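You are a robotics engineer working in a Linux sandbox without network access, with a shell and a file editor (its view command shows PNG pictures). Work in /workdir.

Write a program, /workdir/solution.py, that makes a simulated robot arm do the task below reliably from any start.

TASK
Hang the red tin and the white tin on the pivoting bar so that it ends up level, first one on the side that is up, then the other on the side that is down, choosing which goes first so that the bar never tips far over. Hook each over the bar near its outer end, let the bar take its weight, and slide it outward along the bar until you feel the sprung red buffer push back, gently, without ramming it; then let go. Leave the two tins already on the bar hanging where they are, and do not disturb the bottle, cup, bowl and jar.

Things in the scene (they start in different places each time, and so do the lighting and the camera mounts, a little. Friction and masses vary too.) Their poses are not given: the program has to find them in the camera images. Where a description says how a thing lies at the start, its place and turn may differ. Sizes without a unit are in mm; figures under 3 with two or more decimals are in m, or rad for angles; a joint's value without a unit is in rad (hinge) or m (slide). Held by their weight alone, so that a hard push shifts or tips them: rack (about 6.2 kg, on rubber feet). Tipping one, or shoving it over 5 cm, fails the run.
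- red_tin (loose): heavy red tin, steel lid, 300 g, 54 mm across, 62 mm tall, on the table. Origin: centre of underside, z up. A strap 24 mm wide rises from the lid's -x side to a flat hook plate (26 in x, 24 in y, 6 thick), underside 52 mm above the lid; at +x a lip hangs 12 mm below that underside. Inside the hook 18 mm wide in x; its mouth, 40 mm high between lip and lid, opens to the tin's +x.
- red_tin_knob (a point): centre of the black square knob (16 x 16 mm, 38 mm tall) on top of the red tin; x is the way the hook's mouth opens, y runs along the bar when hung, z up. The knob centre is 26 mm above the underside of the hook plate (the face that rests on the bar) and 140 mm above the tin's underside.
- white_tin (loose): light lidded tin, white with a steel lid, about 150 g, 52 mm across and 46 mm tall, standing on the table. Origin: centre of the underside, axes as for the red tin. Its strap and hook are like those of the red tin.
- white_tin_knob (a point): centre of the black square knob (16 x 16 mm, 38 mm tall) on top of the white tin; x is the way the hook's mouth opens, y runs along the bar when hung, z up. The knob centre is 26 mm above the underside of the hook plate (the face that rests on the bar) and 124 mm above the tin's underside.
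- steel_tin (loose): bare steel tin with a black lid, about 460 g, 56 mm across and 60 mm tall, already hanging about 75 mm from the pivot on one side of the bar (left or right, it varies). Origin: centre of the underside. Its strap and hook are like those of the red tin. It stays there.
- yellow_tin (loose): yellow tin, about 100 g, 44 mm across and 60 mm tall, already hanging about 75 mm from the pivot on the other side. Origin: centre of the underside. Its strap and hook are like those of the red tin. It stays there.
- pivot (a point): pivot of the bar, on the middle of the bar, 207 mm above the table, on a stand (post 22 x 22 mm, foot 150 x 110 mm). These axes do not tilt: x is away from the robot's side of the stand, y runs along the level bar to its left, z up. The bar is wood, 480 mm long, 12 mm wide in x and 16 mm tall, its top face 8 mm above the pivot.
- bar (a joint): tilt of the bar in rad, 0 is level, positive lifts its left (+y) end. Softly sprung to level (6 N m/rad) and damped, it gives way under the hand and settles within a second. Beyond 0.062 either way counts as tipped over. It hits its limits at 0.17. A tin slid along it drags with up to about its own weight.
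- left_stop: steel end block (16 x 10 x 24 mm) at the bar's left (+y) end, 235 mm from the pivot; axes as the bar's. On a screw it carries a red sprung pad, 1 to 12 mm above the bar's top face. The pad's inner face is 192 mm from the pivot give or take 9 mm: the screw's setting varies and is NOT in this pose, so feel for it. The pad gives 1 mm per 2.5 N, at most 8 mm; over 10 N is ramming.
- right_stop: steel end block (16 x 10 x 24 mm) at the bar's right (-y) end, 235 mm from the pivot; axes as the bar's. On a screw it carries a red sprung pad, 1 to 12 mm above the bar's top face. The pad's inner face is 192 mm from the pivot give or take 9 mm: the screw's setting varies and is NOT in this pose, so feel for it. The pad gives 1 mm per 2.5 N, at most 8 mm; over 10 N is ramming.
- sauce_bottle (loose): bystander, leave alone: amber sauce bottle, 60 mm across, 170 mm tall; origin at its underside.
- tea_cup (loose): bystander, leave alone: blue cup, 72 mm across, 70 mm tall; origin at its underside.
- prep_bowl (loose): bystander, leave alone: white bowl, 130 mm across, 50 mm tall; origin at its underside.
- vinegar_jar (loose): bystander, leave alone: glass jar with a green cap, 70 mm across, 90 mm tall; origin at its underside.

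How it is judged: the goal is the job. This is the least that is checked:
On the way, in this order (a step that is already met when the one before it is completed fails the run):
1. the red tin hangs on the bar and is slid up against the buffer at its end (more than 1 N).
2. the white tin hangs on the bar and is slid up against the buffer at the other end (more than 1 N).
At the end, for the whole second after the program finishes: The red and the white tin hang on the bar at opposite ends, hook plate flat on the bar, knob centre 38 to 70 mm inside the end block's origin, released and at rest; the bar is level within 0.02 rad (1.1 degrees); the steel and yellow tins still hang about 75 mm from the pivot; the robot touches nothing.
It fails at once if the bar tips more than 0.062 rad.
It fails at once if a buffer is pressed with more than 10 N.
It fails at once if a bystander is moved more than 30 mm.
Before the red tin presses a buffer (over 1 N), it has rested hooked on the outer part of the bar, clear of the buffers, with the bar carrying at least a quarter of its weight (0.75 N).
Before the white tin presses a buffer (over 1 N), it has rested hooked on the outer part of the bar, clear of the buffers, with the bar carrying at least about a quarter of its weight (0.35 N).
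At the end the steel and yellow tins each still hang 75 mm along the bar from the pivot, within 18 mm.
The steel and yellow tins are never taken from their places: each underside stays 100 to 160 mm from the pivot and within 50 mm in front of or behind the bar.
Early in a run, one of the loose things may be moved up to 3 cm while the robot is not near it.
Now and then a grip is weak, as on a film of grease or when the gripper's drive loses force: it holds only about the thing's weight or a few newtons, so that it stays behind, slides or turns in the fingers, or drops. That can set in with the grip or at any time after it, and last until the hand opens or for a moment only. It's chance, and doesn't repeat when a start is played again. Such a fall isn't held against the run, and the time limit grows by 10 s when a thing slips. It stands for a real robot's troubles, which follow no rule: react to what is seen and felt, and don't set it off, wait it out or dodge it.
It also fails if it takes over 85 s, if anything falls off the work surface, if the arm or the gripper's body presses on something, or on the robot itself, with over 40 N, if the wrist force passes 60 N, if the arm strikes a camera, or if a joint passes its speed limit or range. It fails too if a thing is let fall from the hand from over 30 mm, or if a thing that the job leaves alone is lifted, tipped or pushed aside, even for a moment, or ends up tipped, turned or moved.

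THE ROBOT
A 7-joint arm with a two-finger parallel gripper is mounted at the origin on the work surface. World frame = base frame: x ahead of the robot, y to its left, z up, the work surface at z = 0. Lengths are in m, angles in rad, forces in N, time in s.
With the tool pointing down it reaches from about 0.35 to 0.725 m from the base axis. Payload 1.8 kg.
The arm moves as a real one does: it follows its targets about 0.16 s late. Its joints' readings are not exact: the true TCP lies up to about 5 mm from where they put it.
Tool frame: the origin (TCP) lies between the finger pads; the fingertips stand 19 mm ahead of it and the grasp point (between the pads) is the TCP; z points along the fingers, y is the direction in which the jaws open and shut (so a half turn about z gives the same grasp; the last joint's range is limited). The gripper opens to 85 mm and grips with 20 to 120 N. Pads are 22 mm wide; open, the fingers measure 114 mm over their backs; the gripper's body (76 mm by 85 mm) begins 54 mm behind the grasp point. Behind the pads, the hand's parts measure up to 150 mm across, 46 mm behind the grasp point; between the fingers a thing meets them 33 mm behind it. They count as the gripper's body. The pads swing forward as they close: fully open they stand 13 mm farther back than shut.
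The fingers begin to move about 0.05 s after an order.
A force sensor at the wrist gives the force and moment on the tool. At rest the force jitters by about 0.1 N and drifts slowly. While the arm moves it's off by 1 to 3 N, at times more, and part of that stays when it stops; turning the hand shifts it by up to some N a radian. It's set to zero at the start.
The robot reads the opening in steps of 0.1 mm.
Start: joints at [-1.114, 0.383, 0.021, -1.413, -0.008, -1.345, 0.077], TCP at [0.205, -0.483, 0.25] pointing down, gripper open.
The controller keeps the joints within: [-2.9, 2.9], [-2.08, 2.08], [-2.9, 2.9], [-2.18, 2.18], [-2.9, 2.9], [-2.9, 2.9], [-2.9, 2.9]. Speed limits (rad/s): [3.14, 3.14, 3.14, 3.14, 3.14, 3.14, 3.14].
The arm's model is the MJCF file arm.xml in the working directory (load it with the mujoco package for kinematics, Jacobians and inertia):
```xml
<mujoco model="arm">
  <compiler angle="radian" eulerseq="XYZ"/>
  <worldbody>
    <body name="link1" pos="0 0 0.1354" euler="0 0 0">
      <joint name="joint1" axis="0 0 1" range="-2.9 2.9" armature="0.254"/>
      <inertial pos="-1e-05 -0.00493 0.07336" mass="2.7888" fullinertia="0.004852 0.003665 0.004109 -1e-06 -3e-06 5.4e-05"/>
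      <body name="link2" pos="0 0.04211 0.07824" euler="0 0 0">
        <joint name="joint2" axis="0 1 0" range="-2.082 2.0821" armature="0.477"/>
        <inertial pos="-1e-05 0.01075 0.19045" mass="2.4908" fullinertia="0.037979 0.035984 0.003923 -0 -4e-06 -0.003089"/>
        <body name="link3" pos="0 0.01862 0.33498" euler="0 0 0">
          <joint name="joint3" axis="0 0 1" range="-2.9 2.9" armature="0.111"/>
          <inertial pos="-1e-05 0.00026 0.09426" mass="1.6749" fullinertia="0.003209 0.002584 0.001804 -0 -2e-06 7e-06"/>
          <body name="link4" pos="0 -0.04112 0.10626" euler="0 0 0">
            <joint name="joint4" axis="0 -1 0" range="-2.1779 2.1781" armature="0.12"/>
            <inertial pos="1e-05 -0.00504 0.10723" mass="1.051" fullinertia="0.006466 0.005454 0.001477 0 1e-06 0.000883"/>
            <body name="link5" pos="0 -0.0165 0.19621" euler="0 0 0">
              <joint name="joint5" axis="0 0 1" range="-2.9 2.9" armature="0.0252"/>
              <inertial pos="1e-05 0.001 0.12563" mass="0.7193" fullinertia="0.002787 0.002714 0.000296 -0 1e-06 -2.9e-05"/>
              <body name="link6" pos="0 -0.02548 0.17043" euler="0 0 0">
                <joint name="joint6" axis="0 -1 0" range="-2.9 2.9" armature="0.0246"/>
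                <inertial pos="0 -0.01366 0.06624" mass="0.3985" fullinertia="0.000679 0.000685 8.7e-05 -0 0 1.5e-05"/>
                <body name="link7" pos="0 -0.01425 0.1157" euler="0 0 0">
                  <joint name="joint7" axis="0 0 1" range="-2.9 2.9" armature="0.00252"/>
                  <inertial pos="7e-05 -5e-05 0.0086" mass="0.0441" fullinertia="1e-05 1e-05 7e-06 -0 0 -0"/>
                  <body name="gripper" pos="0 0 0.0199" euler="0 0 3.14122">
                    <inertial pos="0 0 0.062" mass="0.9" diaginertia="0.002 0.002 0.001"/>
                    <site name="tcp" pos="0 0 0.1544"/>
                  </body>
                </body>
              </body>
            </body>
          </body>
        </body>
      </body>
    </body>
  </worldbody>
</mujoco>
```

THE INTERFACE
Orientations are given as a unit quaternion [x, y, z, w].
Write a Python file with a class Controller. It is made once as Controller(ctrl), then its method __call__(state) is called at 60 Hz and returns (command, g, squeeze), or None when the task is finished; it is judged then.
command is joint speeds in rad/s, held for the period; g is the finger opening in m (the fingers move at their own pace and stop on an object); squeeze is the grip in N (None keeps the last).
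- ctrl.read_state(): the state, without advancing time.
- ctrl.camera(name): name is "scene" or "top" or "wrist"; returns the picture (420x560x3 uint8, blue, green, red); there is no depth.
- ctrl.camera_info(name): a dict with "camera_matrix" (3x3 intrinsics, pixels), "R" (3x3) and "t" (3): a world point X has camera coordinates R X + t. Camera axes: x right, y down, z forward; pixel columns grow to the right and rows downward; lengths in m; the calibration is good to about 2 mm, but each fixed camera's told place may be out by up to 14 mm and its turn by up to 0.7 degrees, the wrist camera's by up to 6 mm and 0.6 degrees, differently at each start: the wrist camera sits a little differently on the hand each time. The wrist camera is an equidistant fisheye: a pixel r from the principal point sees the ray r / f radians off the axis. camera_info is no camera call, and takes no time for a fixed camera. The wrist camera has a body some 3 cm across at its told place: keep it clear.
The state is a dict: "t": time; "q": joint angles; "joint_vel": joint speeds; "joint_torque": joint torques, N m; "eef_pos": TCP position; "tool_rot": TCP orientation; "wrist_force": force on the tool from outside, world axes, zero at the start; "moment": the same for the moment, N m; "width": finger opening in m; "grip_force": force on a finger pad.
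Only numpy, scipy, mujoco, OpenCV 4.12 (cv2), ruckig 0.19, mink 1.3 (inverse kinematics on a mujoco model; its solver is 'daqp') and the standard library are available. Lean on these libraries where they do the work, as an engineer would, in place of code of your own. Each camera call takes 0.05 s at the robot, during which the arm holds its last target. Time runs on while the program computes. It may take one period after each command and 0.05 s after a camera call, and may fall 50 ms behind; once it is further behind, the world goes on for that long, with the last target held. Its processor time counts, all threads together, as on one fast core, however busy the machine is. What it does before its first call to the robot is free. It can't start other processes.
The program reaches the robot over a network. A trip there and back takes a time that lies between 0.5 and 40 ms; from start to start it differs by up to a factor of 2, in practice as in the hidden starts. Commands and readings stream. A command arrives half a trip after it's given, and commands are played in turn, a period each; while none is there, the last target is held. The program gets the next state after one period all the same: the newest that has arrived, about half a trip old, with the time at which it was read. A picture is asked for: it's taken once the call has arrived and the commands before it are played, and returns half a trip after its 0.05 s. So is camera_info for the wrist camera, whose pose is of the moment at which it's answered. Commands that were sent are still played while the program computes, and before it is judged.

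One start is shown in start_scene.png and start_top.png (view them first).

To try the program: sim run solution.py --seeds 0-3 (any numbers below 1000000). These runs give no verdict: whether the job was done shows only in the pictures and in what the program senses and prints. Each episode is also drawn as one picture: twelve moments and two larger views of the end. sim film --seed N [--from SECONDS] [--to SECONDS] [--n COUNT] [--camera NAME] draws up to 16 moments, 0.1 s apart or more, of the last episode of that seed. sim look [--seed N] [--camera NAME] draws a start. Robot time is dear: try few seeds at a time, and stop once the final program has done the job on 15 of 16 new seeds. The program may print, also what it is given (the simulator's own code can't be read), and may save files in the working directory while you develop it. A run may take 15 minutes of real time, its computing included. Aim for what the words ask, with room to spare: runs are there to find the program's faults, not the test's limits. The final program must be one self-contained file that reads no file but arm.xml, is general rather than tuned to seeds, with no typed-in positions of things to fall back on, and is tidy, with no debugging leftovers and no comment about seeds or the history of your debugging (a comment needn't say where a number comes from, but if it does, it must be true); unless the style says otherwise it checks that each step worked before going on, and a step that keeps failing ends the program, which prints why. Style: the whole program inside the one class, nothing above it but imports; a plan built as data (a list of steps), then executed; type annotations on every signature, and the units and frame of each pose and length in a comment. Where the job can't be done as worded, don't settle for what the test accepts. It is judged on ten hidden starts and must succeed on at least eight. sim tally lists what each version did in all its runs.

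View /workdir/start_scene.png

View /workdir/start_top.png

```bash
cd /workdir; ls -la; sim --help; sim run --help; sim look --help; sim film --help; nproc; python -V
```

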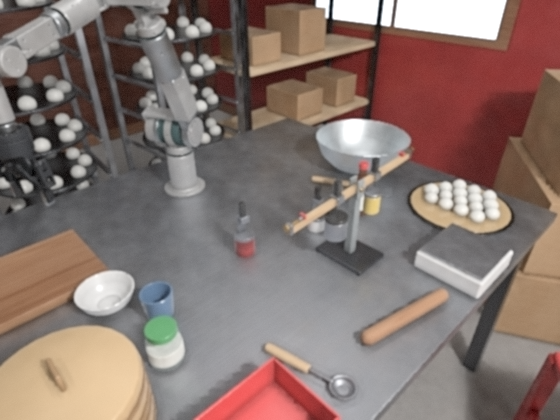

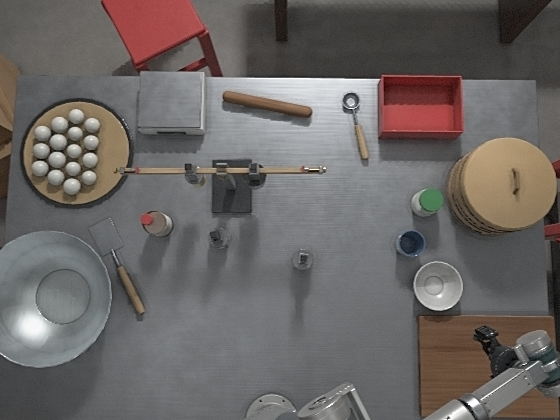

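```text
total 648
drwxr-xr-x  3 agent agent   4096 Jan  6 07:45 .
drwxr-xr-x 23 root  root    4096 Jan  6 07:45 ..
-rw-r--r--  1 agent agent   2390 Jan  1  1970 arm.xml
drwxr-xr-x  2 agent agent   4096 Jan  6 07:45 pics
-rw-r--r--  1 agent agent 316072 Jan  1  1970 start_scene.png
-rw-r--r--  1 agent agent 325248 Jan  1  1970 start_top.png
usage: sim [-h] {run,look,film,tally} ...

positional arguments:
  {run,look,film,tally}

options:
  -h, --help            show this help message and exit
usage: sim run [-h] [--seeds SEEDS] [--film] program

positional arguments:
  program

options:
  -h, --help     show this help message and exit
  --seeds SEEDS
  --film
usage: sim look [-h] [--seed SEED] [--camera CAMERA]

options:
  -h, --help       show this help message and exit
  --seed SEED
  --camera CAMERA
usage: sim film [-h] [--seed SEED] [--from START] [--to STOP] [--n N]
                [--camera CAMERA]

options:
  -h, --help       show this help message and exit
  --seed SEED
  --from START
  --to STOP
  --n N
  --camera CAMERA
4
Python 3.13.15
```

```bash
cd /workdir; for s in 1 2 3 4 5 6; do sim look --seed $s --camera top; done; sim look --seed 1 --camera wrist; sim look --seed 1; ls pics; cat arm.xml | head -5; pip list 2>/dev/null
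```

```text
picture: /workdir/pics/look_1.png
picture: /workdir/pics/look_2.png
picture: /workdir/pics/look_3.png
picture: /workdir/pics/look_4.png
picture: /workdir/pics/look_5.png
picture: /workdir/pics/look_6.png
picture: /workdir/pics/look_7.png
picture: /workdir/pics/look_8.png
look_1.png
look_2.png
look_3.png
look_4.png
look_5.png
look_6.png
look_7.png
look_8.png
<mujoco model="arm">
  <compiler angle="radian" eulerseq="XYZ"/>
  <worldbody>
    <body name="link1" pos="0 0 0.1354" euler="0 0 0">
      <joint name="joint1" axis="0 0 1" range="-2.9 2.9" armature="0.254"/>
```

```bash
cd /workdir; python -c "
import cv2,numpy as np
I=[cv2.imread(f'pics/look_{i}.png') for i in range(1,9)]
print([i.shape for i in I])
I=[cv2.resize(i,(560,420)) for i in I]
cv2.imwrite('m.png',np.vstack([np.hstack(I[0:3]),np.hstack(I[3:6]),np.hstack(I[6:8]+[I[0]*0])]))"
```

View /workdir/m.png

```text
[(420, 560, 3), (420, 560, 3), (420, 560, 3), (420, 560, 3), (420, 560, 3), (420, 560, 3), (420, 560, 3), (420, 560, 3)]
```

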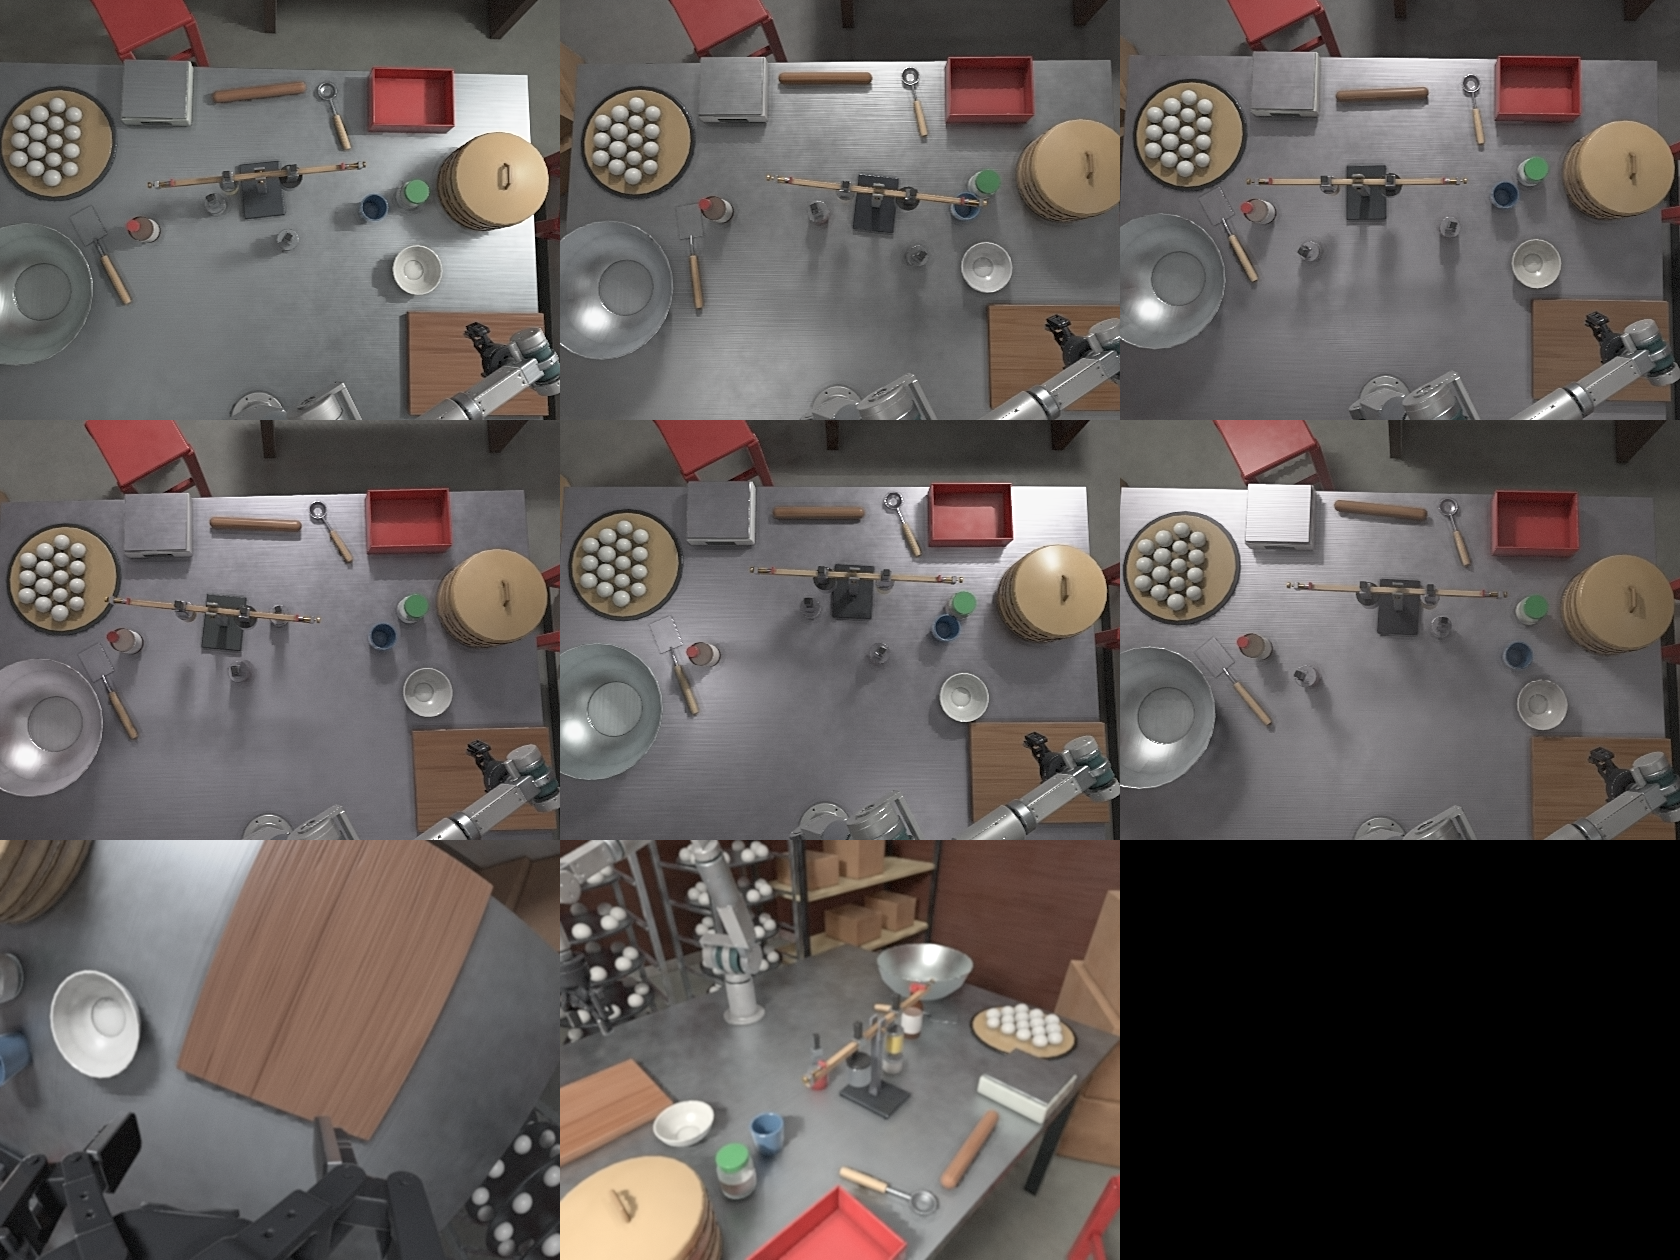

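```bash
cd /workdir; mkdir -p dev data; cat > dev/p0.py <<'E'
import numpy as np
np.set_printoptions(precision=4,suppress=True)
from scipy.spatial.transform import Rotation as Ro
class Controller:
    def __init__(s,c):
        st=c.read_state(); print(st)
        for n in ['scene','top','wrist']:
            i=c.camera_info(n); print(n,i); R=np.array(i['R']);t=np.array(i['t']); p=-R.T@t; print('pos',p)
        Rt=Ro.from_quat(st['tool_rot']).as_matrix()
        print(Rt); print('cam in tool',Rt.T@(p-st['eef_pos']),Rt.T@R.T)
    def __call__(s,st): return None
E
sim run dev/p0.py --seeds 4
```

```text
seed 4: ran (1.3 s)
  peaks (forces smoothed over 0.04 s; joint_speed as a share of its limit): {'wrist_N': 0.05, 'joint_speed': 0.0}
  printed:
    {'t': 0.0, 'q': array([-1.111 ,  0.3833,  0.0257, -1.4173,  0.004 , -1.343 ,  0.0736]), 'joint_vel': array([ 0.0002, -0.0004,  0.0001, -0.0002, -0.0012,  0.0002,  0.0001]), 'joint_torque': array([ -0.1509, -22.3185,  -0.8839,   7.3701,  -0.3641,  -0.0691,
            -0.0149]), 'eef_pos': array([ 0.2114, -0.4795,  0.2483]), 'tool_rot': array([ 0.8361, -0.5485,  0.0024, -0.0064]), 'wrist_force': array([0., 0., 0.]), 'moment': array([ 0.0058, -0.0042,  0.0063]), 'grip_force': 0.0, 'width': 0.08536}
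    scene {'camera_matrix': array([[409.8394,   0.    , 276.1858],
           [  0.    , 409.8394, 214.1193],
           [  0.    ,   0.    ,   1.    ]]), 'R': array([[ 0.6368,  0.7709,  0.0128],
           [ 0.4031, -0.3187, -0.8578],
           [-0.6573,  0.5514, -0.5137]]), 't': array([-0.2659, -0.073 ,  1.4533])}
    pos [ 1.1539 -0.6197  0.6874]
    top {'camera_matrix': array([[506.0055,   0.    , 288.1261],
           [  0.    , 506.0055, 213.4022],
           [  0.    ,   0.    ,   1.    ]]), 'R': array([[-0.0335, -0.9994, -0.0038],
           [-0.9932,  0.0337, -0.1118],
           [ 0.1119,  0.    , -0.9937]]), 't': array([-0.0429,  0.5366,  1.3259])}
    pos [ 0.3832 -0.061   1.3774]
    wrist {'camera_matrix': array([[325.1923,   0.    , 282.6765],
           [  0.    , 325.1923, 209.8746],
           [  0.    ,   0.    ,   1.    ]]), 'R': array([[-0.9171, -0.3983, -0.0129],
           [-0.3818,  0.8688,  0.3152],
           [-0.1144,  0.294 , -0.9489]]), 't': array([-0.0184,  0.4566,  0.5433])}
    pos [ 0.2196 -0.5637  0.3714]
    [[ 0.3982 -0.9172  0.0111]
     [-0.9173 -0.3981  0.008 ]
     [-0.0029 -0.0133 -0.9999]]
    cam in tool [ 0.0801  0.0244 -0.1237] [[ 0.0002 -0.9499 -0.3125]
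     [ 1.      0.0001  0.0005]
     [-0.0004 -0.3125  0.9499]]
1 run
```

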